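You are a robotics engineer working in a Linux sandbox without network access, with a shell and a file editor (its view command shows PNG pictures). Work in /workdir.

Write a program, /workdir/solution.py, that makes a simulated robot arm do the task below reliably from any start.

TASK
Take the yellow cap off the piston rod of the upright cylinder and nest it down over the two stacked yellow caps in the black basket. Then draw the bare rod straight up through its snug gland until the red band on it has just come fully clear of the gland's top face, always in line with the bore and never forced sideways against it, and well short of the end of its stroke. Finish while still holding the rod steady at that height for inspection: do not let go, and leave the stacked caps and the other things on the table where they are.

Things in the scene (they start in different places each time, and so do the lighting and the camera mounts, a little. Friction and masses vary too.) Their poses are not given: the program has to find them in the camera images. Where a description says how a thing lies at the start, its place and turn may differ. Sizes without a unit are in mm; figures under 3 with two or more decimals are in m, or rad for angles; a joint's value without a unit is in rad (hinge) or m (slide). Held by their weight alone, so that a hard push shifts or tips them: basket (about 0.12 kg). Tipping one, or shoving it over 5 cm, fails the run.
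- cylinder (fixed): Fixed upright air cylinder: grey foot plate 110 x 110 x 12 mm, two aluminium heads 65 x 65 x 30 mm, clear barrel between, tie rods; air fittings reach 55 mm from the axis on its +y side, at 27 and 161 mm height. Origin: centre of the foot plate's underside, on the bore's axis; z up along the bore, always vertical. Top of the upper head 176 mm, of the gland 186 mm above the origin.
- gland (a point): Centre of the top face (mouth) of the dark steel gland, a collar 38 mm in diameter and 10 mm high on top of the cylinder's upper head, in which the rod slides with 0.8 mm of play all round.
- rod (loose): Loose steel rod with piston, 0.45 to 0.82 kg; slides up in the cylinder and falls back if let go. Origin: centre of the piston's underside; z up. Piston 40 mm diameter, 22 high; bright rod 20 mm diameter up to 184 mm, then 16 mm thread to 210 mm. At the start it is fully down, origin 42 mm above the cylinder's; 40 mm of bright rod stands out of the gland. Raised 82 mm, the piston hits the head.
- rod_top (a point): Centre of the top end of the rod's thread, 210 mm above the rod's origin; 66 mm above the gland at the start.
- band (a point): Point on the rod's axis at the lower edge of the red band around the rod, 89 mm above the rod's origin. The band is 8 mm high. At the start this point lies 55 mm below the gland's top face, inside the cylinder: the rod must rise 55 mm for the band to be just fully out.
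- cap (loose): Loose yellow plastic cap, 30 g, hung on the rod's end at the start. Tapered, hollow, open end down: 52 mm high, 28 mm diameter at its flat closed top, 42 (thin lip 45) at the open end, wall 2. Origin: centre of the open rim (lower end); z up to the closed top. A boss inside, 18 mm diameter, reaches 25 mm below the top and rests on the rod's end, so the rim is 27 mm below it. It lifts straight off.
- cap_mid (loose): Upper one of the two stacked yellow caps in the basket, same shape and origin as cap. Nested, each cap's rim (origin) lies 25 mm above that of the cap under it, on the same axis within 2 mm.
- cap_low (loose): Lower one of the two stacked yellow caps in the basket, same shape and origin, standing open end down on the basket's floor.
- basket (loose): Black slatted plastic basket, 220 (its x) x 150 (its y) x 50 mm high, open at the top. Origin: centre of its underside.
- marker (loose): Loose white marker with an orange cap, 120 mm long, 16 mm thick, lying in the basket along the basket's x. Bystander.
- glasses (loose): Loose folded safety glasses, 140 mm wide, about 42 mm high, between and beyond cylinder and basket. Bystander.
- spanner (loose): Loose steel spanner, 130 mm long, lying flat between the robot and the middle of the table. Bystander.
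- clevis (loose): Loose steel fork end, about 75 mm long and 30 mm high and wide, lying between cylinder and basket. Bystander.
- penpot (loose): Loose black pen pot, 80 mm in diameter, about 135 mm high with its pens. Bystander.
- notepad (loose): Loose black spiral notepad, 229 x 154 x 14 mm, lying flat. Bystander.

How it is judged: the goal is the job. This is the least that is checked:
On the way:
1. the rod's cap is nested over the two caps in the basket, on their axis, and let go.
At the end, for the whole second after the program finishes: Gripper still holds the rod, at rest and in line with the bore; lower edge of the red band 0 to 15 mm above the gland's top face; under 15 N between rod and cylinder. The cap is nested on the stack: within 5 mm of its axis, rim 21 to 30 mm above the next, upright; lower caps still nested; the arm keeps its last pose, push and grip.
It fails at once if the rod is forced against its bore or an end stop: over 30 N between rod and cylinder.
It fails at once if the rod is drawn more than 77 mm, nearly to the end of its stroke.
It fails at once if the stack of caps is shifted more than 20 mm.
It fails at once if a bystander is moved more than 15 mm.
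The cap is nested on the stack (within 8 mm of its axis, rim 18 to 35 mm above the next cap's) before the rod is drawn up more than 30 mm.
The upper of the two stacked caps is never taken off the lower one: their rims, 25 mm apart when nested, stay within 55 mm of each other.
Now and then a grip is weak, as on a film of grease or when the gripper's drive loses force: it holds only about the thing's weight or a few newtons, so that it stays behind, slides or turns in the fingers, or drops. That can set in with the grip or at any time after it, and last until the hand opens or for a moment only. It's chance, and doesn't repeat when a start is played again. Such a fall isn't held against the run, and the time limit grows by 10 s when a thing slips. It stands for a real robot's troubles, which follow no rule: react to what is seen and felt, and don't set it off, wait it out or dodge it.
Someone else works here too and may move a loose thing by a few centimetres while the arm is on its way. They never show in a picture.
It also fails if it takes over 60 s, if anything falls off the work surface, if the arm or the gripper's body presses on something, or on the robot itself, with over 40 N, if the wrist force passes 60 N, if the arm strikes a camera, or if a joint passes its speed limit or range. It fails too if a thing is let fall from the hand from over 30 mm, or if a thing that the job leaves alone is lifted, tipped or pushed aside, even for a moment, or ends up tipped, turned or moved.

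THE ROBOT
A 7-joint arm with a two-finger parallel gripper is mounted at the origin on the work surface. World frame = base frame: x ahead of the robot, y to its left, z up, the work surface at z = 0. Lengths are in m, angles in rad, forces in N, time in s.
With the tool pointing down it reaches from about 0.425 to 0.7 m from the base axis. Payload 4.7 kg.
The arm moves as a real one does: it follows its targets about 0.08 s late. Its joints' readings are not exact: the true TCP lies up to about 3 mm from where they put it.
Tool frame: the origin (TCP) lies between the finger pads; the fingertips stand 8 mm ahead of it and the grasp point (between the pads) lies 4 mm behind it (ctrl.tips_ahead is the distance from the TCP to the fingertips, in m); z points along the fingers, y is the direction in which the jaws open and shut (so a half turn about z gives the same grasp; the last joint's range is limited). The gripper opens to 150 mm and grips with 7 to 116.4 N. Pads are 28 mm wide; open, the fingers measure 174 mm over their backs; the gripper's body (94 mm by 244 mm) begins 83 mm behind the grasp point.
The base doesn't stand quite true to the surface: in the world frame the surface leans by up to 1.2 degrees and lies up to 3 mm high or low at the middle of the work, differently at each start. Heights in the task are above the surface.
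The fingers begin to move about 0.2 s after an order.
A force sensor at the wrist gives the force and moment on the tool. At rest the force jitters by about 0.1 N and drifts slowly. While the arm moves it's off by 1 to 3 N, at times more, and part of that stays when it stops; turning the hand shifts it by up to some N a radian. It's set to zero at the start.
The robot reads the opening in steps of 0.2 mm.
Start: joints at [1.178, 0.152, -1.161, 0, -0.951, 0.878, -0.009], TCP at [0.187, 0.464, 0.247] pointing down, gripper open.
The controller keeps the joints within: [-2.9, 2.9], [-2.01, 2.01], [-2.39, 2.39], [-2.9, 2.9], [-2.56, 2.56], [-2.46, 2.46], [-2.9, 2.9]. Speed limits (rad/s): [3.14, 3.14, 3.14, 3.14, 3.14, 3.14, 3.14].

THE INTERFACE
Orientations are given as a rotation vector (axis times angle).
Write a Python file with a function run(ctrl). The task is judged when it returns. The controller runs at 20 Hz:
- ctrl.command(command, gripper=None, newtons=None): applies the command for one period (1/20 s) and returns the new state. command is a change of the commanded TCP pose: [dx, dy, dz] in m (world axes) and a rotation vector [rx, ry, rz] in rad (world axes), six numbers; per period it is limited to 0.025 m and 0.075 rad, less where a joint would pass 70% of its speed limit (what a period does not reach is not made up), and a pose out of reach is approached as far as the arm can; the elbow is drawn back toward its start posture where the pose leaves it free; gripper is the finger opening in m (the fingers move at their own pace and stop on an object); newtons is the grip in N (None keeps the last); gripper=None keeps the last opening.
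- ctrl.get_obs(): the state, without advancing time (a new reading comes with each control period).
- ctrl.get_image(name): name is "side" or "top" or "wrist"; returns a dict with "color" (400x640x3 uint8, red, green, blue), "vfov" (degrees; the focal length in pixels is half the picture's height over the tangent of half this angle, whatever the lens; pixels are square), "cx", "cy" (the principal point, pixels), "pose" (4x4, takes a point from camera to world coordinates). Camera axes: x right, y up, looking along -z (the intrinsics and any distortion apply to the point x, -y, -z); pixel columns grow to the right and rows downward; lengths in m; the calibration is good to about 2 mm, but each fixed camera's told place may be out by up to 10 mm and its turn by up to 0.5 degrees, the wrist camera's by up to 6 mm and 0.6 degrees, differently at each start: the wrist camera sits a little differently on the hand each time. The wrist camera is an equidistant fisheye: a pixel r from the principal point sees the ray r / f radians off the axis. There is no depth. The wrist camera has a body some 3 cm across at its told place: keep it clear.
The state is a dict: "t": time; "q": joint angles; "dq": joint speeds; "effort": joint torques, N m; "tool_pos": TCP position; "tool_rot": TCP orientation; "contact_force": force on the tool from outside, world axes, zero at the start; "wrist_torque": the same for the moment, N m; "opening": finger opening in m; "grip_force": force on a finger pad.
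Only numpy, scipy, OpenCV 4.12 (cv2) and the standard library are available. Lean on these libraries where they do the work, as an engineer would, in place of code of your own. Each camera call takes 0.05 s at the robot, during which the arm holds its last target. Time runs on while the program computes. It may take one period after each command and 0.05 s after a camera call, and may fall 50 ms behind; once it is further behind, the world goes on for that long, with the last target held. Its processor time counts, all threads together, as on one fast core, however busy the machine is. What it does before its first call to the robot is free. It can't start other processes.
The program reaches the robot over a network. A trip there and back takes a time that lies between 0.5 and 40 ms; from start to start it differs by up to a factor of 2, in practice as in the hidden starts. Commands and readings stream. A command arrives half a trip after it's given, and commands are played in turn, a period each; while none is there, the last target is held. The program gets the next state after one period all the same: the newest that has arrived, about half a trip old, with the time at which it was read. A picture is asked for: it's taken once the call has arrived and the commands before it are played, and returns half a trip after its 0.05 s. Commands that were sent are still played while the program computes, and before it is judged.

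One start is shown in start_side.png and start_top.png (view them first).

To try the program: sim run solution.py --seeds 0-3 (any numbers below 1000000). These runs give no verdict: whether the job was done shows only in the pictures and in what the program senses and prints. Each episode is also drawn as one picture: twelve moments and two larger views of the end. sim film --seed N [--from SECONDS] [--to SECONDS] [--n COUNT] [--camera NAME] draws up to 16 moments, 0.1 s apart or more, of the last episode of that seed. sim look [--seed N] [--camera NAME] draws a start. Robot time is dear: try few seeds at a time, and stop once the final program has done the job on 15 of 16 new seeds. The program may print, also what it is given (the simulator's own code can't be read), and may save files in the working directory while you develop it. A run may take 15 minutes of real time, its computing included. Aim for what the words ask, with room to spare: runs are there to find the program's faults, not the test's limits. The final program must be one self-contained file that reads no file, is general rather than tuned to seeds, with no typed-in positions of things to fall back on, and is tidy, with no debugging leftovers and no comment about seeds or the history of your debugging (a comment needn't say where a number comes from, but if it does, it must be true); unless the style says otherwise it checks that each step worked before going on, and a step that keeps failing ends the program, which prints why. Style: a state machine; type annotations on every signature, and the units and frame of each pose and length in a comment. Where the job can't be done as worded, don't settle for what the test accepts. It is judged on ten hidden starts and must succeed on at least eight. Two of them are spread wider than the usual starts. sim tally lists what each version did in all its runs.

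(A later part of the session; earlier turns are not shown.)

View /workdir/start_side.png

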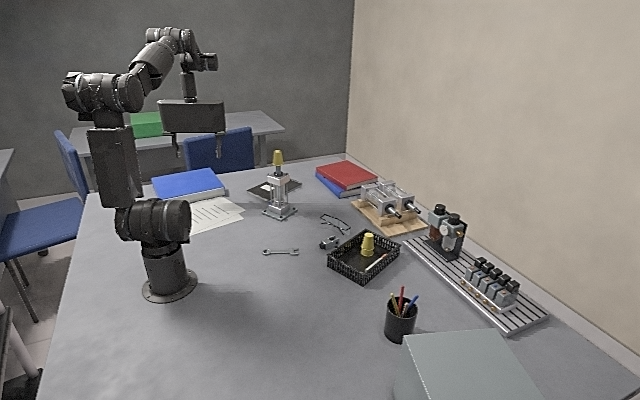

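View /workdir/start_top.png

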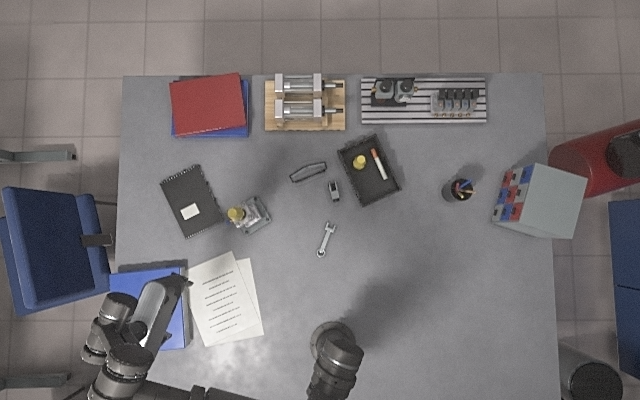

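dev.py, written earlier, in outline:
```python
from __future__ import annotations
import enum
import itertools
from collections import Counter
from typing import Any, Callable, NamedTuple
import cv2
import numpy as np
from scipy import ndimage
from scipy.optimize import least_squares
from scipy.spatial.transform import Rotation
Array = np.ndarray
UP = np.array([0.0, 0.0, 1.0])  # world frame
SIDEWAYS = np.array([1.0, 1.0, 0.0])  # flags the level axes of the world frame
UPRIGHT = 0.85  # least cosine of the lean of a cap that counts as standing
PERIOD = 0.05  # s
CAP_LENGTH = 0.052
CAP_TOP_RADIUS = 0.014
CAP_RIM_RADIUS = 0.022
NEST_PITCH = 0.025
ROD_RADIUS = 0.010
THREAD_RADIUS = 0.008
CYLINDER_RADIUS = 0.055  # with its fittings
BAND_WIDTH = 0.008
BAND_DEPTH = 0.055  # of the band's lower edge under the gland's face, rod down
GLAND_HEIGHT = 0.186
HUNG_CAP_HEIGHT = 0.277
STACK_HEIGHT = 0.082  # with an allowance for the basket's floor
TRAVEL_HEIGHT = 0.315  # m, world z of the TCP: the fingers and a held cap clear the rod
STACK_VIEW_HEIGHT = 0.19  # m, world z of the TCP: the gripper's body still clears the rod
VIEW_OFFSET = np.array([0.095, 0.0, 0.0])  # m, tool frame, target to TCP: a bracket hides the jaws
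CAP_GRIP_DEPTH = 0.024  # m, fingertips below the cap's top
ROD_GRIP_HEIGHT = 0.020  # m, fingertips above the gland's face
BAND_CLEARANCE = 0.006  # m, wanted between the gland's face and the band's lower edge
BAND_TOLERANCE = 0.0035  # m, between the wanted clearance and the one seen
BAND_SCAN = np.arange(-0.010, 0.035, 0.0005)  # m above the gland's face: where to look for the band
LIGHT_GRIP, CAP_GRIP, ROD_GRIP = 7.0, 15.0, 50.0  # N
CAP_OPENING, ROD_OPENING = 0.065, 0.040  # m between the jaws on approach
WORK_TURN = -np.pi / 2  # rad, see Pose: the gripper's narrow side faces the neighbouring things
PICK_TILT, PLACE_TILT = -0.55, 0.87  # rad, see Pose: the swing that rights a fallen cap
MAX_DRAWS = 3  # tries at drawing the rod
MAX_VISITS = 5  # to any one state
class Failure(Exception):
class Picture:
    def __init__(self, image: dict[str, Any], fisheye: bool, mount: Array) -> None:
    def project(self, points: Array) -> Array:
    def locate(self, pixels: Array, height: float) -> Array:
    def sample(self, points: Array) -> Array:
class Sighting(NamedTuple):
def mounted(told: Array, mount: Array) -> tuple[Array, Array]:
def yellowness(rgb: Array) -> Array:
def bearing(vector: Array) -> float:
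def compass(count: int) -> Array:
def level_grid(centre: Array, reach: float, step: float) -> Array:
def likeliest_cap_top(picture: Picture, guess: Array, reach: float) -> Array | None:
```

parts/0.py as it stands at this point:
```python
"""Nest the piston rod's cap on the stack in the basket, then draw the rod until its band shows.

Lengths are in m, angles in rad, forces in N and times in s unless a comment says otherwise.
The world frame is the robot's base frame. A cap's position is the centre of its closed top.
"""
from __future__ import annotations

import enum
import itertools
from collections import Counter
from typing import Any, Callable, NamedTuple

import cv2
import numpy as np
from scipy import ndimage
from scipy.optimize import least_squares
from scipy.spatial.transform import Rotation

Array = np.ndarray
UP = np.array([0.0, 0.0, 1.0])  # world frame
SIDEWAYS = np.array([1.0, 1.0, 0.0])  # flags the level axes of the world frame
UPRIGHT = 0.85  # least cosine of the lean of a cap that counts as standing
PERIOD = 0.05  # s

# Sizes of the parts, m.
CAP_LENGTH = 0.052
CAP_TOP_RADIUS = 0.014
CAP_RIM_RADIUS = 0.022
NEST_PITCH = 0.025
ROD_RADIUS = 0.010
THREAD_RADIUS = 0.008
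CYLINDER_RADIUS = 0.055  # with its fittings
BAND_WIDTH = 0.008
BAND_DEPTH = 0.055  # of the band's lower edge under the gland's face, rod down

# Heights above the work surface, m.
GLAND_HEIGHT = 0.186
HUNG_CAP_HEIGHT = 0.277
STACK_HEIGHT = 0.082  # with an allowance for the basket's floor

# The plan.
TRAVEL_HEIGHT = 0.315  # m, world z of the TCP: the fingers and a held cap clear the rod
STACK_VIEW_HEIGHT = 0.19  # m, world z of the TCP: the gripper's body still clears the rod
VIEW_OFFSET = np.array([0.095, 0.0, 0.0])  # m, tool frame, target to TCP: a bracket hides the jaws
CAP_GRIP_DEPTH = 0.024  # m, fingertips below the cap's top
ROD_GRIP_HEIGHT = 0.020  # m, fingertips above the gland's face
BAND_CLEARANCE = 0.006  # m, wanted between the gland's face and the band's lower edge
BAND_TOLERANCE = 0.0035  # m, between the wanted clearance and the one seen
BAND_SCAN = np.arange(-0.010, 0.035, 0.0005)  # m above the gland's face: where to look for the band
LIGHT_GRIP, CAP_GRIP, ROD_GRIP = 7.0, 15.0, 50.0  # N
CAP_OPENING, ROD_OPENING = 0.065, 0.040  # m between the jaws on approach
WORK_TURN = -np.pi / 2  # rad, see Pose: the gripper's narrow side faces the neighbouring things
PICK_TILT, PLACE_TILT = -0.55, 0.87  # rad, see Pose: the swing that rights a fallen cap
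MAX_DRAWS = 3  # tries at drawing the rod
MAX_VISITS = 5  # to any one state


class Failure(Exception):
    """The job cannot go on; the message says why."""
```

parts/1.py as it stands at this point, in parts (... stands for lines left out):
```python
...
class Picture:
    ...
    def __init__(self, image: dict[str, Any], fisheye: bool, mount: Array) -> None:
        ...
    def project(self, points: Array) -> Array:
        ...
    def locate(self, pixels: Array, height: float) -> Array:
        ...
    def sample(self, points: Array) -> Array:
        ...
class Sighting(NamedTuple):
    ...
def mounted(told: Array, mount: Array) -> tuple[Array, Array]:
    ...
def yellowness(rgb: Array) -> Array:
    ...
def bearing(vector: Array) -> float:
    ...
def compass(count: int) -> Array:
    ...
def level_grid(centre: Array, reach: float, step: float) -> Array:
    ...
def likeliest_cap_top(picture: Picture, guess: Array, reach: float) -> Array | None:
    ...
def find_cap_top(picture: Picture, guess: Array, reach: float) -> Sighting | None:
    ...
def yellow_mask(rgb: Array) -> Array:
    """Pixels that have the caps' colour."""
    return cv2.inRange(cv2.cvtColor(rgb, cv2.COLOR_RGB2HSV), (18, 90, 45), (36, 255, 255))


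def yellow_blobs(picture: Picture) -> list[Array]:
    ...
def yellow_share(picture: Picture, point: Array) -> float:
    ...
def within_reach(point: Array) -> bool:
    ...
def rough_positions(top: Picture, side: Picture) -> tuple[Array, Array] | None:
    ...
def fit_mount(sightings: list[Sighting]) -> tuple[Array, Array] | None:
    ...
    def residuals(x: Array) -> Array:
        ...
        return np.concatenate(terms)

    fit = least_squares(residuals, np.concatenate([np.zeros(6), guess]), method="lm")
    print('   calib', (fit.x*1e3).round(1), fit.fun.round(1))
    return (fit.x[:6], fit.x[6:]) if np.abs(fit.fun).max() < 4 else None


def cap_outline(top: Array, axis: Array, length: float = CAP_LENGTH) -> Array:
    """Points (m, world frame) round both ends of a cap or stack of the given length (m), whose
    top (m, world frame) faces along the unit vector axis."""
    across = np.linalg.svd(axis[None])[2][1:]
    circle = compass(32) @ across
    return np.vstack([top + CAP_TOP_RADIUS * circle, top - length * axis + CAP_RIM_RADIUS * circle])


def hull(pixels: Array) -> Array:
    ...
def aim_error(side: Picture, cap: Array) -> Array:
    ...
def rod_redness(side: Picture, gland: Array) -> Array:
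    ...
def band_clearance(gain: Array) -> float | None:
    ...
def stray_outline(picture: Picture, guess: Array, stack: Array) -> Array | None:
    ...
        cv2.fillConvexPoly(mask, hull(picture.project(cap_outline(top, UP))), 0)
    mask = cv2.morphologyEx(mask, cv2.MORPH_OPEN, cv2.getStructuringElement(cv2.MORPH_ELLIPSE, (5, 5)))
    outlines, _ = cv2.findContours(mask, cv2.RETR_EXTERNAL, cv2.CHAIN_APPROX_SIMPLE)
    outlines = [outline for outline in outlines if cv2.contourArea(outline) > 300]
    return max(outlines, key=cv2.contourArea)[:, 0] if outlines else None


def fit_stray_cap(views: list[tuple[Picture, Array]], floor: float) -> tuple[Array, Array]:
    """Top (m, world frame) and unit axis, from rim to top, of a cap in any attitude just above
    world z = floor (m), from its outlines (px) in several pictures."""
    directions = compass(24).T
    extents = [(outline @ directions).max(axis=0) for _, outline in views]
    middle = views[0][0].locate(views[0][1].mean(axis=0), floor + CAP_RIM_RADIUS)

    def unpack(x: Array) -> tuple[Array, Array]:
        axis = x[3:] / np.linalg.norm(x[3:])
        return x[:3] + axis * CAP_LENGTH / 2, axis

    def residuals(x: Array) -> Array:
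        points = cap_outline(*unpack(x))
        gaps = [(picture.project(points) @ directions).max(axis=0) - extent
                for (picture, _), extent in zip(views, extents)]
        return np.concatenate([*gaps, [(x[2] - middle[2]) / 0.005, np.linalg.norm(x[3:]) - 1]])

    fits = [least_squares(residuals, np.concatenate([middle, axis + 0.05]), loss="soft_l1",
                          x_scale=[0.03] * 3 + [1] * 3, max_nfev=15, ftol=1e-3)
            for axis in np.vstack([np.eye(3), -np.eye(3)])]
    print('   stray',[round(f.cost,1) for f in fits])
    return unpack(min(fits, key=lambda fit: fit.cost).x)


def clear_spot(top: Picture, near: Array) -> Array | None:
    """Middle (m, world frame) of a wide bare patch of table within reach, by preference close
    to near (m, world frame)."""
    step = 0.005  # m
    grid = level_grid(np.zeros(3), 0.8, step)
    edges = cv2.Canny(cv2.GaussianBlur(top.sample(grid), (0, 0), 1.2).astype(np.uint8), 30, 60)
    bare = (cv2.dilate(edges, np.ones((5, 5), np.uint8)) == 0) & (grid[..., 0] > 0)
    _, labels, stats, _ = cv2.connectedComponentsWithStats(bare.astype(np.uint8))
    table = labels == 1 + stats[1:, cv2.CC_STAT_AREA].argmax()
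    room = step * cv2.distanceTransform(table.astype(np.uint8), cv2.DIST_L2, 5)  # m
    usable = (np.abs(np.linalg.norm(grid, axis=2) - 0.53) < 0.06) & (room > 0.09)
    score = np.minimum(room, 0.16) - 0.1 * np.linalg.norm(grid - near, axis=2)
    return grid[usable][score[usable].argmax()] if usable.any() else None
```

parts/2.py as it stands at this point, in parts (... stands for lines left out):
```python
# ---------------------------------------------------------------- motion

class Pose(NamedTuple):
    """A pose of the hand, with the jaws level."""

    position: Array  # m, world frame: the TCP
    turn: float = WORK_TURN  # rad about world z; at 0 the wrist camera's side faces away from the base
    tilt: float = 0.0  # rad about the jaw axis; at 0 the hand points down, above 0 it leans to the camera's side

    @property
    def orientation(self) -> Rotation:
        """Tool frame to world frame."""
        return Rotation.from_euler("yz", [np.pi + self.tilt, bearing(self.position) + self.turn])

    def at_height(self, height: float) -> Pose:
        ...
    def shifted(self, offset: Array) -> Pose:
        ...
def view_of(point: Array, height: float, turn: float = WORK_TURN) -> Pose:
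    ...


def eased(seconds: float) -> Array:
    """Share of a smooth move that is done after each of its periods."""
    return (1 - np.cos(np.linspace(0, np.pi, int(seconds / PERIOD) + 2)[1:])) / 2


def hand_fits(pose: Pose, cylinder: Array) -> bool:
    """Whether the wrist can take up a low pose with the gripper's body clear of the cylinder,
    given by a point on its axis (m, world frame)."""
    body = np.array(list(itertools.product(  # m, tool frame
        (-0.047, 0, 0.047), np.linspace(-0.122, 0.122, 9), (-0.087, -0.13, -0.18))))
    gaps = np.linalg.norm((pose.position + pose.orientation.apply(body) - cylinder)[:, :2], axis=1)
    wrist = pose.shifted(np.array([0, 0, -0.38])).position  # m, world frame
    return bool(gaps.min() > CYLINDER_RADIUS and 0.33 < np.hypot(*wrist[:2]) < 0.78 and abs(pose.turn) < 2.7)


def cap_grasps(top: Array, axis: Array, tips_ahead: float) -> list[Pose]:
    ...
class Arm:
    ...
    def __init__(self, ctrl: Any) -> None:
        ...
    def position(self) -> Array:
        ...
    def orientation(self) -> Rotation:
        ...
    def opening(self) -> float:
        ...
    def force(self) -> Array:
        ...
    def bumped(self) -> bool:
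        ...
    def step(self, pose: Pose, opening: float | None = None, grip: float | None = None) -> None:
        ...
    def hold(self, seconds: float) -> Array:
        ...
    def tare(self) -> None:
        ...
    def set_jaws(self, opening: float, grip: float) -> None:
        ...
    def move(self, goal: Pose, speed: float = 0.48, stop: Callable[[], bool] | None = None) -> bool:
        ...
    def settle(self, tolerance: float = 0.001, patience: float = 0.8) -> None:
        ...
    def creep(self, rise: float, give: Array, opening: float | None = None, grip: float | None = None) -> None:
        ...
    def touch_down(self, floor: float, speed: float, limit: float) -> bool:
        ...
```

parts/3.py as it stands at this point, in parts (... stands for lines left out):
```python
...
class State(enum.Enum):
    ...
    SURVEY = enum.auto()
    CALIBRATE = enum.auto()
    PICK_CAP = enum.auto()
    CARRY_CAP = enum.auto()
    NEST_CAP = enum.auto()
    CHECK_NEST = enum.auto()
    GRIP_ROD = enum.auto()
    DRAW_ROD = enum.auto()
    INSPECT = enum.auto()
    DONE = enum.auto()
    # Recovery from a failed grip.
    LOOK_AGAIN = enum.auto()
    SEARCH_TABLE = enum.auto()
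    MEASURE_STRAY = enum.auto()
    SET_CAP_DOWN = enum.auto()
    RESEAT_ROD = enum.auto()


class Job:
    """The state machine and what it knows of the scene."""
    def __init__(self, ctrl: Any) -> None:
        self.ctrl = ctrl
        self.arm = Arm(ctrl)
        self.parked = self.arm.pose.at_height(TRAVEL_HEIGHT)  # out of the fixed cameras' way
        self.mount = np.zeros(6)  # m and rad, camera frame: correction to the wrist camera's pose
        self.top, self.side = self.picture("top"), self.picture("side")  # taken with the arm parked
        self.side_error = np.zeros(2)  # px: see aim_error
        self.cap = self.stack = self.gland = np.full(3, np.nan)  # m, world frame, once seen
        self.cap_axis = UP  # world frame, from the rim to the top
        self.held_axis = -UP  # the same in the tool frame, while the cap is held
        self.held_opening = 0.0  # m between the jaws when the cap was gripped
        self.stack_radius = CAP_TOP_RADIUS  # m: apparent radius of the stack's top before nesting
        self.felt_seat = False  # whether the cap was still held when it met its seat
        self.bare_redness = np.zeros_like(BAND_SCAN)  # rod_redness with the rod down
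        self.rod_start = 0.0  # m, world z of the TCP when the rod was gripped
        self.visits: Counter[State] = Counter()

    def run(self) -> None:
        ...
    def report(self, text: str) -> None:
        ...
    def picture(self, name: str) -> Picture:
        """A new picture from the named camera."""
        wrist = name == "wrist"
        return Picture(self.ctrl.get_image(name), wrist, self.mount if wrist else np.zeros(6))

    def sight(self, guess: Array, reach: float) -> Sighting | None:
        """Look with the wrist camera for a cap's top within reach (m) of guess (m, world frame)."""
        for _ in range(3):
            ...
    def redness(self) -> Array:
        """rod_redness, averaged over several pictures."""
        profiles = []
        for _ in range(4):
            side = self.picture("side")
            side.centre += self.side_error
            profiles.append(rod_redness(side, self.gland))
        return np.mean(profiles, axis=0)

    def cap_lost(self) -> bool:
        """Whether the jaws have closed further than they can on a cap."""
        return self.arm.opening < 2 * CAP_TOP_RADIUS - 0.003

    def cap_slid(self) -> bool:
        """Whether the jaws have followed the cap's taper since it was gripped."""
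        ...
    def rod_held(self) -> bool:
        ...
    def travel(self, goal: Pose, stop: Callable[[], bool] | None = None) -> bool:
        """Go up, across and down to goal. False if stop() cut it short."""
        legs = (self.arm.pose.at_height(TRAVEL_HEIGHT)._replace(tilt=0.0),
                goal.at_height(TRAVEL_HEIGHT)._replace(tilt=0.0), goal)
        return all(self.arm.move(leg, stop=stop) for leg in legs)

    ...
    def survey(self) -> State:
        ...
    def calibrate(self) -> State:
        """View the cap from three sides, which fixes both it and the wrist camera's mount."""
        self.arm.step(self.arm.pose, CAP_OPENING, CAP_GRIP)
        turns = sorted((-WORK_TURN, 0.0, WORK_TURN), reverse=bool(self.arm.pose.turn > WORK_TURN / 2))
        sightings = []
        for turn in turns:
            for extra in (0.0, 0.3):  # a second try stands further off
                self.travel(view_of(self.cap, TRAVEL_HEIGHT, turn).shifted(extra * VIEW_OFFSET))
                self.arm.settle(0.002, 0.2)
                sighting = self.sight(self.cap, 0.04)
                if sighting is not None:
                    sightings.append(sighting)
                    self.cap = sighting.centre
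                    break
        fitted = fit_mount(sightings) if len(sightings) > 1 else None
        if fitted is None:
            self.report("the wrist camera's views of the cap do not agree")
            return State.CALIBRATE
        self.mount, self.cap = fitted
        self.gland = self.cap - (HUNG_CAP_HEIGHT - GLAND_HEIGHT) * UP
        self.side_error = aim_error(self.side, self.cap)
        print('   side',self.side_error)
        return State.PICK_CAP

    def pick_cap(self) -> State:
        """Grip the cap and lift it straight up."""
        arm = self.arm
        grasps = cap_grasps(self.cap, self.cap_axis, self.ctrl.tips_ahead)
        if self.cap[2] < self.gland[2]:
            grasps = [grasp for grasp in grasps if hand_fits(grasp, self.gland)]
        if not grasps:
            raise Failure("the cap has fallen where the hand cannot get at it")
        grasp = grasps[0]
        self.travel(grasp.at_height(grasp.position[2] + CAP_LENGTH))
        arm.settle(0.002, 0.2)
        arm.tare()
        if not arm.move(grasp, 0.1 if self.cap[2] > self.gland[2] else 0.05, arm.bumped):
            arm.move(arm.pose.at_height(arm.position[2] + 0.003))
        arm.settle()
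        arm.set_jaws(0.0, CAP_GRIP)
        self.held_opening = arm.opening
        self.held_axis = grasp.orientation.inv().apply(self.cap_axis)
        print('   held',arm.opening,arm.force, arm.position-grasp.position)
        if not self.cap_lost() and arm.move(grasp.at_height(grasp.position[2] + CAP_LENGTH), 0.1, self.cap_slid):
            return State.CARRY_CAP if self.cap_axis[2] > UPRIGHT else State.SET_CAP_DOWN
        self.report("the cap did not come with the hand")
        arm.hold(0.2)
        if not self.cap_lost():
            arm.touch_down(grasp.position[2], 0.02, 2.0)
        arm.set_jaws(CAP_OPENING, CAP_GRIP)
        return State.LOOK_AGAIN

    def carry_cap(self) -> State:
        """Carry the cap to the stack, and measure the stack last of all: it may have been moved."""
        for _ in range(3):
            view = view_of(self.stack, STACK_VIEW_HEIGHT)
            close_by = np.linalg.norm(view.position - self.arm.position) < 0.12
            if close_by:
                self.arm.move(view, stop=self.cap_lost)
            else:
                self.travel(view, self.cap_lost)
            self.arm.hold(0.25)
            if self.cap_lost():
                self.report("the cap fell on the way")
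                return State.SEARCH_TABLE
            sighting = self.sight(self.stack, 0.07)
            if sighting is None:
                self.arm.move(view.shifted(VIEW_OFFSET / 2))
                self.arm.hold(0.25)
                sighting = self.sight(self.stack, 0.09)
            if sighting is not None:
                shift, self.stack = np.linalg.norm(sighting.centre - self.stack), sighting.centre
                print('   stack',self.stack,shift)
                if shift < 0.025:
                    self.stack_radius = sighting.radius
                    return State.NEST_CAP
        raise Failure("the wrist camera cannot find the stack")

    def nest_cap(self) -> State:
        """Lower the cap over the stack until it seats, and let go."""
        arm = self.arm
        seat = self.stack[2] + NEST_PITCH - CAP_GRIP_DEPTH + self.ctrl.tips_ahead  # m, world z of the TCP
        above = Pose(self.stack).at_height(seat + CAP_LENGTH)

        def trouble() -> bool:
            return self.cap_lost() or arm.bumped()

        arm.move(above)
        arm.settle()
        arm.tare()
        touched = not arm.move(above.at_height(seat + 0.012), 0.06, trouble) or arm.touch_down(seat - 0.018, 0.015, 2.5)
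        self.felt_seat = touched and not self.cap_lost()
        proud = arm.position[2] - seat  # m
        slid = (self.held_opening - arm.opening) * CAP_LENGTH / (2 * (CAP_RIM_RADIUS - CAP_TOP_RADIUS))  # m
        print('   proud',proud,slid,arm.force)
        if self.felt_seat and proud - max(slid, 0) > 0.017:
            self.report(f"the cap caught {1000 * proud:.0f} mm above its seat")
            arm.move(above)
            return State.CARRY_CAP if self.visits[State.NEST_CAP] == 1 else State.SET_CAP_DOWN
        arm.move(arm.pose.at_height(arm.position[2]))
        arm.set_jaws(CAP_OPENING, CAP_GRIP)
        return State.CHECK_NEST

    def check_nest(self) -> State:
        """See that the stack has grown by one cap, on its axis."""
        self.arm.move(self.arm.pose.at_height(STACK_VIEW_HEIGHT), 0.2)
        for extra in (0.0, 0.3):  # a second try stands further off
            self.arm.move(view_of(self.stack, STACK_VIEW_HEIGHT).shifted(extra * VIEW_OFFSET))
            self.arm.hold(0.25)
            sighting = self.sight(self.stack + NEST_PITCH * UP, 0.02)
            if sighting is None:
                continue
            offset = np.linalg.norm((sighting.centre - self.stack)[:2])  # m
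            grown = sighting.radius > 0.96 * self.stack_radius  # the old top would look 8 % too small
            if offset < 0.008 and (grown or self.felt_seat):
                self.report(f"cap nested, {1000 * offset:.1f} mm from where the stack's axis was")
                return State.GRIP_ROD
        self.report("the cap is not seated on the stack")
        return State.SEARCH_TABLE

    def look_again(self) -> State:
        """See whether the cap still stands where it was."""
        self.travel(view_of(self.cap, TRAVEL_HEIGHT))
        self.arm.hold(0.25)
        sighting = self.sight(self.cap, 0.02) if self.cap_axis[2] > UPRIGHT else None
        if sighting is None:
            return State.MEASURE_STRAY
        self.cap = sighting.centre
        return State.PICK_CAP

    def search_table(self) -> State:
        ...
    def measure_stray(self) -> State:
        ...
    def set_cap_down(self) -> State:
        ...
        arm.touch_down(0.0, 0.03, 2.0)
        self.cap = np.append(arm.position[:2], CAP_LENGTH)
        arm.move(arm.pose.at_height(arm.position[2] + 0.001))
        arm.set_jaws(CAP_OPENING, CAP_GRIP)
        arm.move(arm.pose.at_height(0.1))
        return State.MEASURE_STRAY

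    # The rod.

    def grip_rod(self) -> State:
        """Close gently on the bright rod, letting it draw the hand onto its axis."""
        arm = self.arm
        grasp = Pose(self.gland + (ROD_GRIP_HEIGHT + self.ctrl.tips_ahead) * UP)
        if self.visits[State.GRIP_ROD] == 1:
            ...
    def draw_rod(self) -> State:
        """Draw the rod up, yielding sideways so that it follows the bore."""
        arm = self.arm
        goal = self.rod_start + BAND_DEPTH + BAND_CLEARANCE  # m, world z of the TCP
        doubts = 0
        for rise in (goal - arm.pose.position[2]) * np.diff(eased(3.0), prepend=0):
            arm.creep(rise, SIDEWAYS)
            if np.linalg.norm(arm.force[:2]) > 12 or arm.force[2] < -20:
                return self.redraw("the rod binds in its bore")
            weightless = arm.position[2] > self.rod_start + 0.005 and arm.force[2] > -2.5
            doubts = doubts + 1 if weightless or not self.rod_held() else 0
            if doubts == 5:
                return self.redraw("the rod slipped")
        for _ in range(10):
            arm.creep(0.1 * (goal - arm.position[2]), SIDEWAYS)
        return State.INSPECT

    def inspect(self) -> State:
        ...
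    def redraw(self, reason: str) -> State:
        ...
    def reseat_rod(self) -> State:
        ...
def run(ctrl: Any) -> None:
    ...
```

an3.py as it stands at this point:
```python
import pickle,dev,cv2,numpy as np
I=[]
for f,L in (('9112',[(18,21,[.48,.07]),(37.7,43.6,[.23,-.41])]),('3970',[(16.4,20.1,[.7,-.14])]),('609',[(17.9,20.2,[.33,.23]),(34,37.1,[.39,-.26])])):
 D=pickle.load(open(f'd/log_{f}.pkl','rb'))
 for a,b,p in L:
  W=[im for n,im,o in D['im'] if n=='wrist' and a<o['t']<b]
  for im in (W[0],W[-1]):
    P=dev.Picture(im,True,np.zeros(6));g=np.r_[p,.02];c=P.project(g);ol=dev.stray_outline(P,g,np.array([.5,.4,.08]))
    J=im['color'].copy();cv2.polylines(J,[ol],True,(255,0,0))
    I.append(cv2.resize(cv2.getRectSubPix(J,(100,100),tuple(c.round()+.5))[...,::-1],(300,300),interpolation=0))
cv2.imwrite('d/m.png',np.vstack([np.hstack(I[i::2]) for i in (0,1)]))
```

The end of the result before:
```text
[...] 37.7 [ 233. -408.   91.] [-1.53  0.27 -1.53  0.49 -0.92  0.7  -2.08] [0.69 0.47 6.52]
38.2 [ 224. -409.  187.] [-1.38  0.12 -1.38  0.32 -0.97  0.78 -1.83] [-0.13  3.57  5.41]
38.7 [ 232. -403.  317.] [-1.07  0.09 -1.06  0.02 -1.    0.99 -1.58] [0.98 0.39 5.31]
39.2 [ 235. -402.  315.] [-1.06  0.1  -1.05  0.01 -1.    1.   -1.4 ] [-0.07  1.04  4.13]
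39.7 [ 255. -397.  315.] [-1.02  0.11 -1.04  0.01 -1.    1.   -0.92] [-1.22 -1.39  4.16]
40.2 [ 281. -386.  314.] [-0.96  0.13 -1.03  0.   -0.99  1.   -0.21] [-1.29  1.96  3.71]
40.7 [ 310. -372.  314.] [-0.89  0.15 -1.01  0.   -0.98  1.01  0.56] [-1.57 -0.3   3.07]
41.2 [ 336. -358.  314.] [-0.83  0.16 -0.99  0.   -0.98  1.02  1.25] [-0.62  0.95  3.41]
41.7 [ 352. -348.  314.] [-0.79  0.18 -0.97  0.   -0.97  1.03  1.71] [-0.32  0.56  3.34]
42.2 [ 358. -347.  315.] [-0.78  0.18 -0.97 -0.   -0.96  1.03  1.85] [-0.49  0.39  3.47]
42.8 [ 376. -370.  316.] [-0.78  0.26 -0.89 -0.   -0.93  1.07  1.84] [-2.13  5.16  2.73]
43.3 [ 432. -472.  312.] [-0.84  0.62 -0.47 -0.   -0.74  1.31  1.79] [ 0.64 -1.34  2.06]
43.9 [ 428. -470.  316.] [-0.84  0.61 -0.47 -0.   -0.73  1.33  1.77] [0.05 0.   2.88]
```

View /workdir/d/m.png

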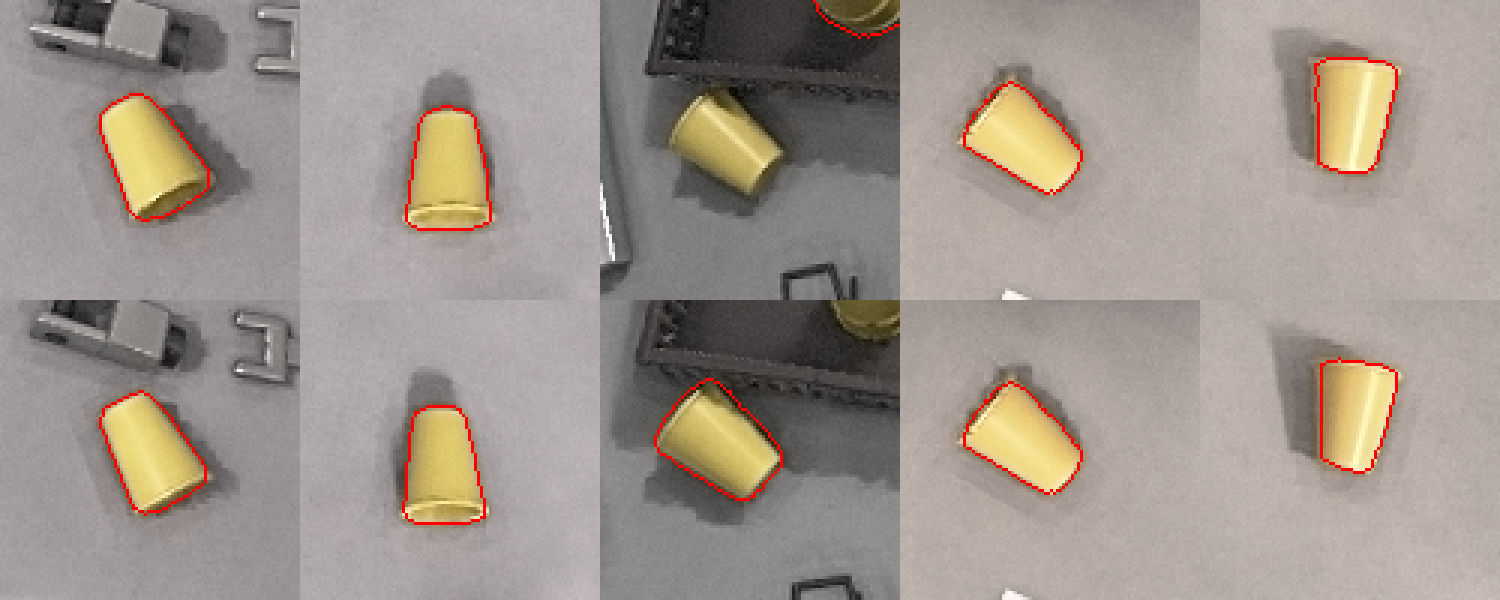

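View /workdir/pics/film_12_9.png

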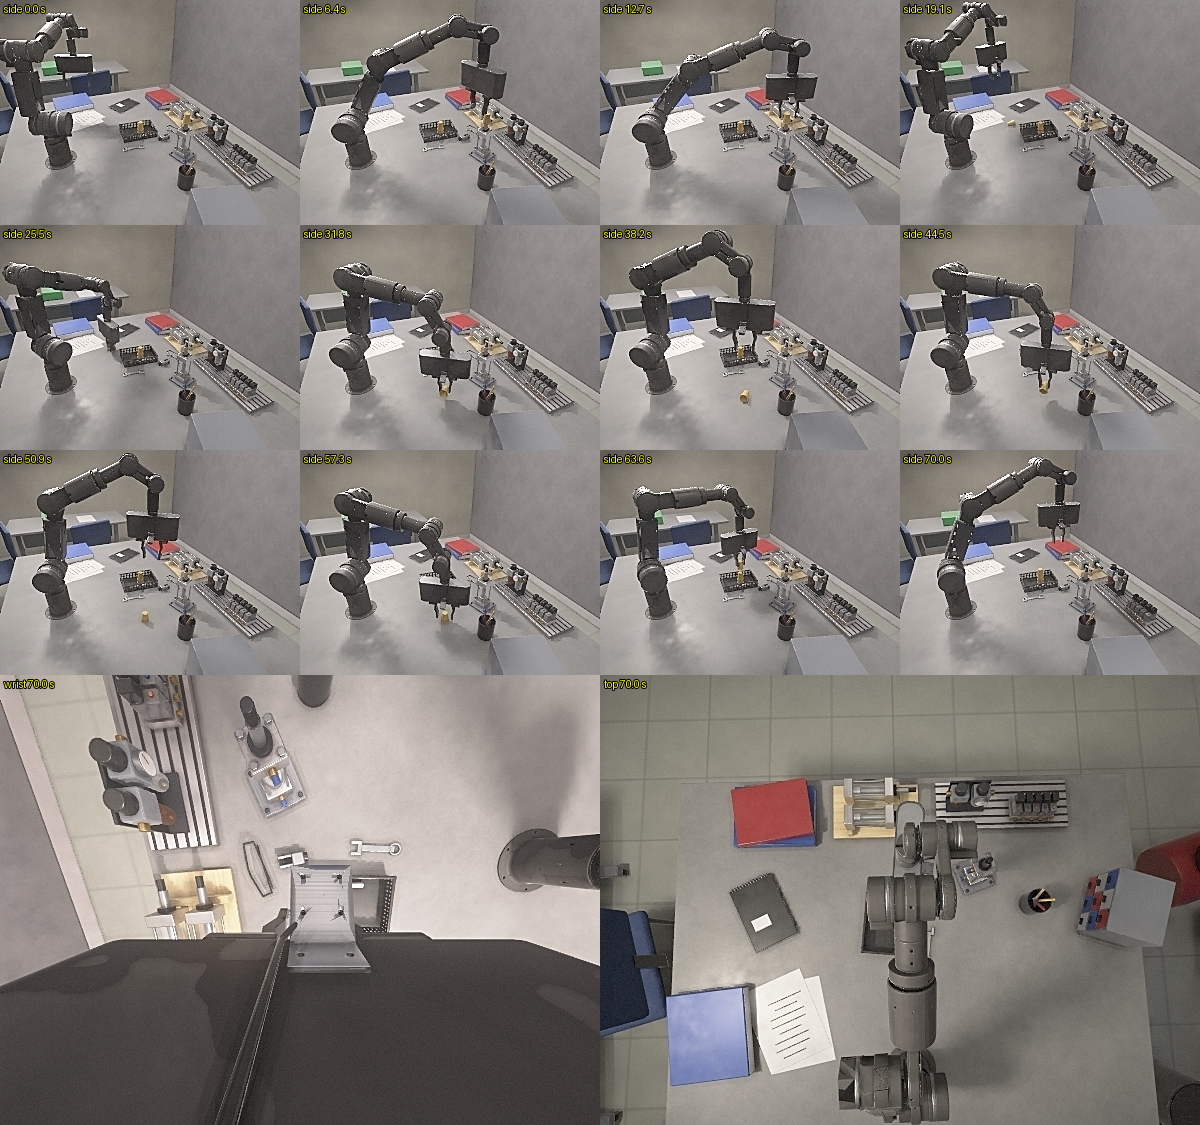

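```bash
cd /workdir; python3 -c "
import pickle,numpy as np,glob
np.set_printoptions(precision=4,suppress=True)
A=[];B=[];Q=[]
for f in glob.glob('d/log_*.pkl'):
 for v,o in pickle.load(open(f,'rb'))['log'][::3]:
  q=o['q'];p=o['tool_pos']
  if abs(q[3])>.01: continue
  a=np.cumsum([q[1],-q[2],-q[4],q[5]]);r=p[0]*np.cos(q[0])+p[1]*np.sin(q[0])
  A+=[np.r_[np.sin(a),np.cos(a),0],np.r_[np.cos(a),-np.sin(a),1]];B+=[r,p[2]];Q.append(np.r_[r,p[2],q[[1,2,4,5]],a[3]])
x,res,_,_=np.linalg.lstsq(np.array(A),np.array(B),rcond=None);print(x,res)
Q=np.array(Q);Q=Q[abs(Q[:,6]-np.pi)<.03];d=np.hypot(Q[:,0],Q[:,1]+x[3]-x[8]);i=np.argsort(-d)
print(np.c_[d,Q][i[:120:6]]);print(np.c_[d,Q][i[-10::3]])
"
```

```text
[ 0.3416  0.3723  0.1149  0.3539  0.     -0.     -0.     -0.      0.2409] [0.]
[[ 0.8346  0.7139  0.3192  1.0279 -0.0145  0.1055  2.1839  3.1208]
 [ 0.8146  0.6911  0.3183  0.8731 -0.1393 -0.4305  1.6998  3.1427]
 [ 0.811   0.6889  0.315   0.8451 -0.1834 -0.4627  1.6504  3.1416]
 [ 0.8087  0.6856  0.3159  0.8133 -0.2402 -0.4297  1.66    3.1431]
 [ 0.8045  0.6811  0.3153  0.7866 -0.2725 -0.4714  1.6114  3.1419]
 [ 0.8036  0.6811  0.3134  0.7853 -0.2773 -0.4761  1.6042  3.1429]
 [ 0.8019  0.6788  0.3139  0.7897 -0.2529 -0.5387  1.5609  3.1422]
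 [ 0.8002  0.6759  0.3152  0.766  -0.2896 -0.5274  1.5578  3.1408]
 [ 0.7975  0.6734  0.3142  0.7598 -0.2824 -0.5997  1.494   3.136 ]
 [ 0.7963  0.6813  0.2992  0.7553 -0.3482 -0.504   1.534   3.1416]
 [ 0.7958  0.6711  0.3147  0.7433 -0.3217 -0.5422  1.5359  3.1432]
 [ 0.7941  0.6703  0.3127  0.7542 -0.296  -0.594   1.5007  3.1448]
 [ 0.7908  0.6634  0.3174  0.7343 -0.307  -0.6275  1.4759  3.1447]
 [ 0.7885  0.681   0.2844  0.7504 -0.3689 -0.5809  1.4437  3.144 ]
 [ 0.784   0.6712  0.2921  0.7041 -0.424  -0.5716  1.4426  3.1423]
 [ 0.781   0.6536  0.3146  0.6424 -0.4537 -0.6152  1.4189  3.1302]
 [ 0.7787  0.6725  0.2795  0.7035 -0.4356 -0.6403  1.3592  3.1386]
 [ 0.778   0.6821  0.2612  0.7178 -0.4663 -0.5932  1.3638  3.1411]
 [ 0.7778  0.6808  0.263   0.7065 -0.4843 -0.5714  1.3779  3.1401]
 [ 0.7773  0.6812  0.2615  0.7066 -0.4911 -0.5571  1.3875  3.1423]]
[[ 0.4311  0.4103  0.0192  0.0133 -1.8447 -0.8435  0.4406  3.1422]
 [ 0.4307  0.4105  0.0173  0.0156 -1.8472 -0.8411  0.4379  3.1419]
 [ 0.4307  0.4105  0.0173  0.0156 -1.8472 -0.8412  0.4379  3.1419]
 [ 0.4283  0.4074  0.0191  0.0116 -1.8465 -0.8445  0.446   3.1485]]
```

```bash
cd /workdir; python3 - <<'E'
def sub(s,a,b):
    assert s.count(a)==1,(s.count(a),a); return s.replace(a,b)
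def cut(s,a,b,n):
    i=s.index(a);j=s.index(b,i);return s[:i]+n+s[j:]
s=open('parts/0.py').read()
s=sub(s,'UPRIGHT = 0.85  # least cosine of the lean of a cap that counts as standing\n','')
s=sub(s,'''# Sizes of the parts''','''# The arm, m.
SHOULDER_HEIGHT = 0.241  # world z
HAND_LENGTH = 0.354  # from the wrist to the TCP
WRIST_REACH = 0.815  # from the shoulder, short of a straight elbow
PAD_GIVE = 0.003  # by which the opening reads less than the width of a gripped cap

# Sizes of the parts''')
s=sub(s,'''
# Heights above''','''CAP_TAPER = (CAP_RIM_RADIUS - CAP_TOP_RADIUS) / CAP_LENGTH  # m of radius per m of length

# Heights above''')
s=sub(s,'PICK_TILT, PLACE_TILT = -0.55, 0.87  # rad, see Pose: the swing that rights a fallen cap','PICK_TILT, PLACE_TILT = 0.55, 0.87  # rad, to opposite sides: the swing that rights a fallen cap')
open('parts/0.py','w').write(s)

s=open('parts/1.py').read()
s=cut(s,'def fit_stray_cap','def clear_spot','''def fit_stray_cap(picture: Picture, outline: Array, floor: float) -> tuple[Array, Array]:
    """Top (m, world frame) and unit axis, from rim to top, of a cap with the given outline (px)
    that stands on either end or lies on its side at world z = floor (m)."""
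    directions = compass(24).T
    extents = (outline @ directions).max(axis=0)
    middle = picture.locate(outline.mean(axis=0), floor + CAP_RIM_RADIUS)

    def unpack(x: Array, pitch: float) -> tuple[Array, Array]:
        axis = np.array([np.cos(x[2]) * np.cos(pitch), np.sin(x[2]) * np.cos(pitch), np.sin(pitch)])
        height = floor - cap_outline(np.zeros(3), axis)[:, 2].min()
        return np.append(x[:2] + axis[:2] * CAP_LENGTH / 2, height), axis

    def residuals(x: Array, pitch: float) -> Array:
        gaps = (picture.project(cap_outline(*unpack(x, pitch))) @ directions).max(axis=0) - extents
        return gaps - gaps.mean() / 2  # the outline's size is less sure than its shape

    starts = [(np.pi / 2, 0.0), (-np.pi / 2, 0.0)] + [(-CAP_TAPER, k * np.pi / 2) for k in range(4)]
    fits = [(least_squares(residuals, [*middle[:2], heading], args=(pitch,), loss="soft_l1",
                           x_scale=[0.03, 0.03, 1], max_nfev=15, ftol=1e-3), pitch) for pitch, heading in starts]
    print('   stray',[int(f.cost) for f,_ in fits])
    best, pitch = min(fits, key=lambda pair: pair[0].cost)
    return unpack(best.x, pitch)


def stack_mask(side: Picture, stack: Array) -> Array:
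    """Yellow pixels in a window of the side camera that hangs from the stack's top (m, world frame)."""
    return yellow_mask(cv2.getRectSubPix(side.rgb, (41, 31), tuple(np.round(side.project(stack)) + [0, 15]))) > 0


''')
s=sub(s,'''def cap_outline(top: Array, axis: Array, length: float = CAP_LENGTH) -> Array:
    """Points (m, world frame) round both ends of a cap or stack of the given length (m), whose
    top (m, world frame) faces along the unit vector axis."""''','''def cap_outline(top: Array, axis: Array) -> Array:
    """Points round both ends of a cap whose top faces along the unit vector axis (m, world frame)."""''').replace('top - length * axis','top - CAP_LENGTH * axis')
s=sub(s,'(18, 90, 45)','(18, 90, 35)')
open('parts/1.py','w').write(s)

s=open('parts/2.py').read()
s=sub(s,'''        """Tool frame to world frame."""
        return Rotation.from_euler("yz", [np.pi + self.tilt, bearing(self.position) + self.turn])
''','''        """Tool frame to world frame. Far out, the hand leans back to keep the wrist within reach."""
        reach = np.sqrt(WRIST_REACH ** 2 - (self.position[2] + HAND_LENGTH - SHOULDER_HEIGHT) ** 2)  # m
        lean = max(np.hypot(*self.position[:2]) - reach, 0.0) / HAND_LENGTH  # rad
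        return (Rotation.from_euler("yz", [-lean, bearing(self.position)])
                * Rotation.from_euler("yz", [np.pi + self.tilt, self.turn]))
''').replace('"""A pose of the hand, with the jaws level."""','"""A pose of the hand."""')
s=cut(s,'def hand_fits','class Arm','''def hand_fits(pose: Pose, gland: Array, stack: Array) -> bool:
    """Whether the arm can take up a pose near the table with the hand clear of the cylinder under
    gland and of the stack (both m, world frame)."""
    body = list(itertools.product((-0.047, 0, 0.047), np.linspace(-0.122, 0.122, 9), (-0.087, -0.13, -0.18)))
    neck = list(itertools.product((-0.03, 0.03), (-0.03, 0.03), (-0.23, -0.28, -0.33)))
    fingers = list(itertools.product((0,), (-0.04, 0.04), (0, -0.04)))
    points = pose.position + pose.orientation.apply(body + neck + fingers)  # m, from tool to world frame
    for top, radius in ((gland + 0.08 * UP, CYLINDER_RADIUS), (stack + 0.02 * UP, CAP_RIM_RADIUS + 0.012)):
        if np.any((np.linalg.norm((points - top)[:, :2], axis=1) < radius) & (points[:, 2] < top[2])):
            return False
    wrist = pose.shifted(np.array([0, 0, -HAND_LENGTH])).position  # m, world frame
    return bool(0.33 < np.hypot(*wrist[:2]) < WRIST_REACH - 0.03 and abs(pose.turn) < 2.5)


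def cap_grasps(top: Array, axis: Array, tips_ahead: float, turn_now: float) -> list[Pose]:
    """Grasps, best first, of a cap whose top (m, world frame) faces along the unit vector axis.
    tips_ahead: m from the TCP to the fingertips. turn_now: the hand's present turn, rad."""
    turns = np.arange(-3, 4) * np.pi / 4
    middle = top - 0.4 * CAP_LENGTH * axis + 0.002 * UP  # m, world frame
    if axis[2] > 0.5:
        ranks = [[Pose(top + (tips_ahead - CAP_GRIP_DEPTH) * UP, turn) for turn in turns]]
    elif axis[2] < -0.5:
        ranks = [[Pose(middle + 0.01 * UP, turn, sign * PICK_TILT) for turn in turns for sign in (-1, 1)]]
    else:  # Only a hand that leans towards the cap's top can right it in one swing.
        along, against = (np.angle(sign * np.exp(1j * (bearing(axis) - bearing(middle)))) for sign in (1, -1))
        ranks = [[Pose(middle, along, tilt), Pose(middle, against, -tilt)] for tilt in (PICK_TILT, 0.0, -PICK_TILT)]
    return [grasp for rank in ranks for grasp in sorted(rank, key=lambda pose: abs(pose.turn - turn_now))]


''')
open('parts/2.py','w').write(s)

s=open('parts/3.py').read()
s=sub(s,'''        self.held_axis = -UP  # the same in the tool frame, while the cap is held
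''','''        self.floor = 0.0  # m, world z of the cap's lowest point
        self.held_top, self.held_axis = np.zeros(3), -UP  # m, tool frame: the cap in the hand
''')
s=sub(s,'''        wrist = name == "wrist"
        return Picture(self.ctrl.get_image(name), wrist, self.mount if wrist else np.zeros(6))
''','''        wrist = name == "wrist"
        picture = Picture(self.ctrl.get_image(name), wrist, self.mount if wrist else np.zeros(6))
        if name == "side":
            picture.centre += self.side_error
        return picture
''').replace('"""A new picture from the named camera."""','"""A new picture from the named camera, with the corrections known so far."""')
l='        self.side_error = np.zeros(2)  # px: see aim_error\n'
s=sub(s,l,'');s=s.replace('        self.top, self.side = self.picture("top"), self.picture("side")  #',l+'        self.top, self.side = self.picture("top"), self.picture("side")  #')
s=cut(s,'        profiles = []','    def cap_lost','''        return np.mean([rod_redness(self.picture("side"), self.gland) for _ in range(4)], axis=0)

''')
s=cut(s,'    def pick_cap','    def carry_cap','''    def pick_cap(self) -> State:
        """Grip the cap and lift it straight up."""
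        arm = self.arm
        upright, on_rod = self.cap_axis[2] > 0.5, self.cap[2] > self.gland[2]
        grasps = cap_grasps(self.cap, self.cap_axis, self.ctrl.tips_ahead, arm.pose.turn)
        grasp = next((pose for pose in grasps if on_rod or hand_fits(pose, self.gland, self.stack)), None)
        if grasp is None:
            raise Failure("the cap has fallen where the hand cannot get at it")
        above = grasp.at_height(TRAVEL_HEIGHT if on_rod else grasp.position[2] + CAP_LENGTH)
        self.travel(above)
        arm.hold(0.15)
        arm.tare()
        if not arm.move(grasp, 0.1 if upright else 0.06, arm.bumped):
            arm.move(arm.pose.at_height(arm.position[2] + 0.003))
        arm.settle(0.001 if upright else 0.003)
        arm.set_jaws(0.0, CAP_GRIP)
        self.held_opening = arm.opening
        self.held_top, self.held_axis = arm.orientation.inv().apply([self.cap - arm.position, self.cap_axis])
        print('   held',arm.opening,arm.force, arm.position-grasp.position,grasp[1:])
        if not self.cap_lost() and arm.move(above, 0.1, self.cap_slid):
            return State.CARRY_CAP if upright else State.SET_CAP_DOWN
        self.report("the cap did not come with the hand")
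        arm.hold(0.2)
        if not self.cap_lost():
            arm.touch_down(grasp.position[2], 0.02, 2.0)
        arm.set_jaws(CAP_OPENING, CAP_GRIP)
        return State.MEASURE_CAP

''')
s=cut(s,'    def nest_cap','    def check_nest','''    def nest_cap(self) -> State:
        """Lower the cap over the stack until it seats, and let go."""
        arm = self.arm
        before = stack_mask(self.picture("side"), self.stack)
        above = Pose(self.stack + (CAP_LENGTH + self.ctrl.tips_ahead + 0.005) * UP)
        arm.move(above)
        arm.settle()
        arm.tare()
        if self.cap_lost():
            self.report("the cap fell on the way")
            self.felt_seat = False
            return State.CHECK_NEST
        after = stack_mask(self.picture("side"), self.stack)
        print('   iou',np.sum(before & after) , np.sum(before | after))
        if self.visits[State.NEST_CAP] == 1 and np.sum(before & after) < 0.7 * np.sum(before | after):
            self.report("the stack seems to have moved")
            return State.CARRY_CAP
        depth = ((arm.opening + PAD_GIVE) / 2 - CAP_TOP_RADIUS) / CAP_TAPER  # m, fingertips below the cap's top
        seat = self.stack[2] + NEST_PITCH - depth + self.ctrl.tips_ahead  # m, world z of the TCP
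        stopped = not arm.move(above.at_height(seat + 0.010), 0.07, lambda: self.cap_lost() or arm.bumped())
        touched = stopped or arm.touch_down(seat - 0.020, 0.015, 2.5)
        proud = arm.position[2] - seat  # m
        print('   proud',proud,depth,arm.force)
        self.felt_seat = touched and proud < 0.016 and not self.cap_lost()
        if not self.felt_seat and not self.cap_lost():
            self.report(f"the cap caught {1000 * proud:.0f} mm above its seat" if touched else "the cap met no seat")
            arm.move(above, 0.1)
            return State.CARRY_CAP if self.visits[State.NEST_CAP] == 1 else State.SET_CAP_DOWN
        arm.move(arm.pose.at_height(arm.position[2]))
        arm.set_jaws(CAP_OPENING, CAP_GRIP)
        return State.CHECK_NEST

''')
s=cut(s,'    def look_again','    # The rod.','''    # A cap that got away.

    def search_table(self) -> State:
        """Stand back, and find a fallen cap roughly with the top camera."""
        self.arm.step(self.arm.pose, CAP_OPENING, CAP_GRIP)
        self.travel(self.parked._replace(turn=WORK_TURN))
        self.top = self.picture("top")
        hung = self.gland + (HUNG_CAP_HEIGHT - GLAND_HEIGHT) * UP  # m, world frame
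        if yellow_share(self.picture("side"), hung - CAP_LENGTH / 2 * UP) > 0.25:
            self.cap, self.floor = hung, hung[2] - CAP_LENGTH
            return State.MEASURE_CAP
        points = [self.top.locate(blob, CAP_LENGTH / 2) for blob in yellow_blobs(self.top)]
        points = sorted(filter(within_reach, points), key=lambda point: np.linalg.norm(point - self.stack))
        if not points:
            raise Failure("no cap shows on the table")
        self.cap = points[:2][-1]  # the nearest patch is the stack; a cap that touches it merges with it
        self.floor = 0.0
        return State.MEASURE_CAP

    def measure_cap(self) -> State:
        """Find with the wrist camera where and how the cap has come to rest."""
        guess = np.append(self.cap[:2], self.floor + CAP_LENGTH / 2)  # m, world frame
        radius = np.hypot(*guess[:2])  # m from the base's axis
        self.travel(view_of(guess * np.clip(radius, 0.45, 0.66) / radius, TRAVEL_HEIGHT,
                            np.copysign(WORK_TURN, self.arm.pose.turn)).shifted(VIEW_OFFSET / 4))
        self.arm.hold(0.25)
        if np.linalg.norm(guess - self.stack) < 0.15:
            sighting = self.sight(self.stack, 0.03)
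            self.stack = self.stack if sighting is None else sighting.centre
        picture = self.picture("wrist")
        outline = stray_outline(picture, guess, self.stack)
        if outline is None:
            self.report("the cap is not where it was expected")
            return State.SEARCH_TABLE
        self.cap, self.cap_axis = fit_stray_cap(picture, outline, self.floor)
        if abs(self.cap_axis[2]) > 0.5 or self.floor > self.gland[2]:  # the closed top tells which end is up
            sighting = self.sight(picture.locate(outline.mean(axis=0), self.floor + CAP_LENGTH), 0.02)
            if sighting is not None:
                self.cap, self.cap_axis = sighting.centre, UP
        print('   ',self.cap,self.cap_axis)
        return State.PICK_CAP

    def set_cap_down(self) -> State:
        """Put the cap on bare table for a fresh grip, swinging it towards upright on the way."""
        arm = self.arm
        upright_tilt = np.arctan2(self.held_axis[0], -self.held_axis[2])  # rad, see Pose
        if self.cap_axis[2] < -0.5 or abs(upright_tilt) < PLACE_TILT + 0.45:
            tilt = np.clip(upright_tilt, -PLACE_TILT, PLACE_TILT)  # it rocks the last part of the way by itself
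        else:
            tilt = arm.pose.tilt  # as it lay, but with room all round
        spot = clear_spot(self.top, arm.position)
        turns = sorted((WORK_TURN, -WORK_TURN), key=lambda turn: abs(turn - arm.pose.turn))
        places = [] if spot is None else [Pose(spot, turn, tilt).at_height(0.058) for turn in turns]
        place = next((pose for pose in places if hand_fits(pose.at_height(0.03), self.gland, self.stack)), None)
        if place is None:
            raise Failure("there is no room on the table to put the cap down")
        print('   spot',upright_tilt,place)
        self.travel(place, self.cap_lost)
        if self.cap_lost():
            self.report("the cap fell on the way")
            return State.SEARCH_TABLE
        arm.hold(0.15)
        arm.tare()
        if not arm.touch_down(-0.005, 0.025, 2.0):
            raise Failure("the table cannot be felt under the cap")
        self.cap = arm.position + arm.orientation.apply(self.held_top)
        self.floor = cap_outline(self.cap, arm.orientation.apply(self.held_axis))[:, 2].min()
        print('   floor',self.floor)
        arm.move(arm.pose.at_height(arm.position[2] + 0.001))
        arm.set_jaws(CAP_OPENING, CAP_GRIP)
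        arm.move(arm.pose.at_height(0.1))
        return State.MEASURE_CAP

''')
s=sub(s,'    LOOK_AGAIN = enum.auto()\n','').replace('MEASURE_STRAY','MEASURE_CAP')
s=sub(s,'''        self.side_error = aim_error''','''        self.floor = self.cap[2] - CAP_LENGTH
        self.side_error = aim_error''')
s=sub(s,'''        """Go up, across and down to goal. False if stop() cut it short."""
''','''        """Go up, across and down to goal, or straight there if it is close by. False if stop() cut it short."""
        if np.linalg.norm(goal.position - self.arm.pose.position) < 0.12:
            return self.arm.move(goal, stop=stop)
''')
s=cut(s,'            close_by =','            self.arm.hold(0.25)','            self.travel(view, self.cap_lost)\n')
s=sub(s,'arm.force[2] > -2.5','arm.force[2] > -1.5')
open('parts/3.py','w').write(s)
E
(cat parts/?.py wrap.py fault.py; echo DELAY=1.75) > dev.py; python3 - <<'E'
import pickle,glob,itertools
from dev import *
np.set_printoptions(precision=3,suppress=True)
for f in glob.glob('d/log_*.pkl'):
  D=pickle.load(open(f,'rb'));t,s=[Picture(D['im'][i][1],False,np.zeros(6)) for i in (0,1)]
  B=yellow_blobs(t)
  print(f,len(B),[(round(yellow_share(s,t.locate(a,.264)-UP*.013),2),round(yellow_share(s,t.locate(b,.069)-UP*.013),2)) for a,b in itertools.permutations(B,2) if within_reach(t.locate(a,.264)) and within_reach(t.locate(b,.07))],clear_spot(t,np.array([.55,0,0])))
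for f,L in (('9112',[(18,21,[.48,.07]),(37.7,44,[.23,-.41])]),('609',[(17.9,20.2,[.33,.23]),(34,37.1,[.39,-.26]),(49,53.5,[.39,-.26])])):
 D=pickle.load(open(f'd/log_{f}.pkl','rb'))
 for a,b,p in L:
  for n,im,o in D['im']:
   if n=='wrist' and a<o['t']<b:
    P=Picture(im,True,np.zeros(6));print(fit_stray_cap(P,stray_outline(P,np.r_[p,.02],np.array([.5,.5,.08])),0))
print(Pose(np.array([.73,0,.315])).orientation.apply([0,0,1]))
E
```

```text
d/log_5458.pkl 2 [(0.66, 0.52), (0.0, 0.0)] [ 0.225 -0.415  0.   ]
d/log_609.pkl 3 [(0.69, 0.3), (0.0, 0.0), (0.0, 0.0), (0.0, 0.3)] [ 0.39  -0.265  0.   ]
d/log_8156.pkl 2 [(0.75, 0.75), (0.0, 0.0)] [ 0.3  -0.37  0.  ]
d/log_6859.pkl 3 [(0.71, 0.54), (0.71, 0.05), (0.0, 0.0), (0.0, 0.05), (0.0, 0.0), (0.0, 0.54)] [ 0.315 -0.355  0.   ]
d/log_9112.pkl 2 [(0.71, 0.53), (0.0, 0.0)] [ 0.23 -0.41  0.  ]
d/log_4471.pkl 2 [(0.0, 0.0), (0.73, 0.85)] [ 0.235 -0.41   0.   ]
d/log_6580.pkl 2 [(0.06, 0.25), (0.0, 0.0)] [ 0.3   -0.365  0.   ]
d/log_3970.pkl 2 [(0.65, 0.48), (0.0, 0.0)] [ 0.325 -0.34   0.   ]
   stray [53, 46, 4, 33, 34, 4]
(array([0.494, 0.05 , 0.014]), array([ 0.573, -0.805, -0.153]))
   stray [59, 49, 5, 30, 29, 5]
(array([0.495, 0.049, 0.014]), array([ 0.567, -0.809, -0.153]))
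   stray [57, 50, 37, 57, 3, 74]
(array([ 0.215, -0.418,  0.014]), array([-0.863, -0.482, -0.153]))
   stray [65, 53, 36, 33, 2, 68]
(array([ 0.216, -0.421,  0.014]), array([-0.86 , -0.487, -0.153]))
   stray [52, 39, 31, 59, 7, 57]
(array([0.314, 0.234, 0.014]), array([-0.988, -0.01 , -0.153]))
   stray [45, 44, 7, 7, 29, 30]
(array([ 0.397, -0.253,  0.014]), array([ 0.645,  0.749, -0.153]))
   stray [47, 44, 9, 9, 28, 32]
(array([ 0.395, -0.252,  0.014]), array([ 0.651,  0.743, -0.153]))
   stray [8, 16, 70, 59, 71, 57]
(array([ 0.385, -0.255,  0.052]), array([0., 0., 1.]))
   stray [3, 15, 40, 64, 31, 61]
(array([ 0.385, -0.254,  0.052]), array([0., 0., 1.]))
[ 0.103 -0.    -0.995]
```

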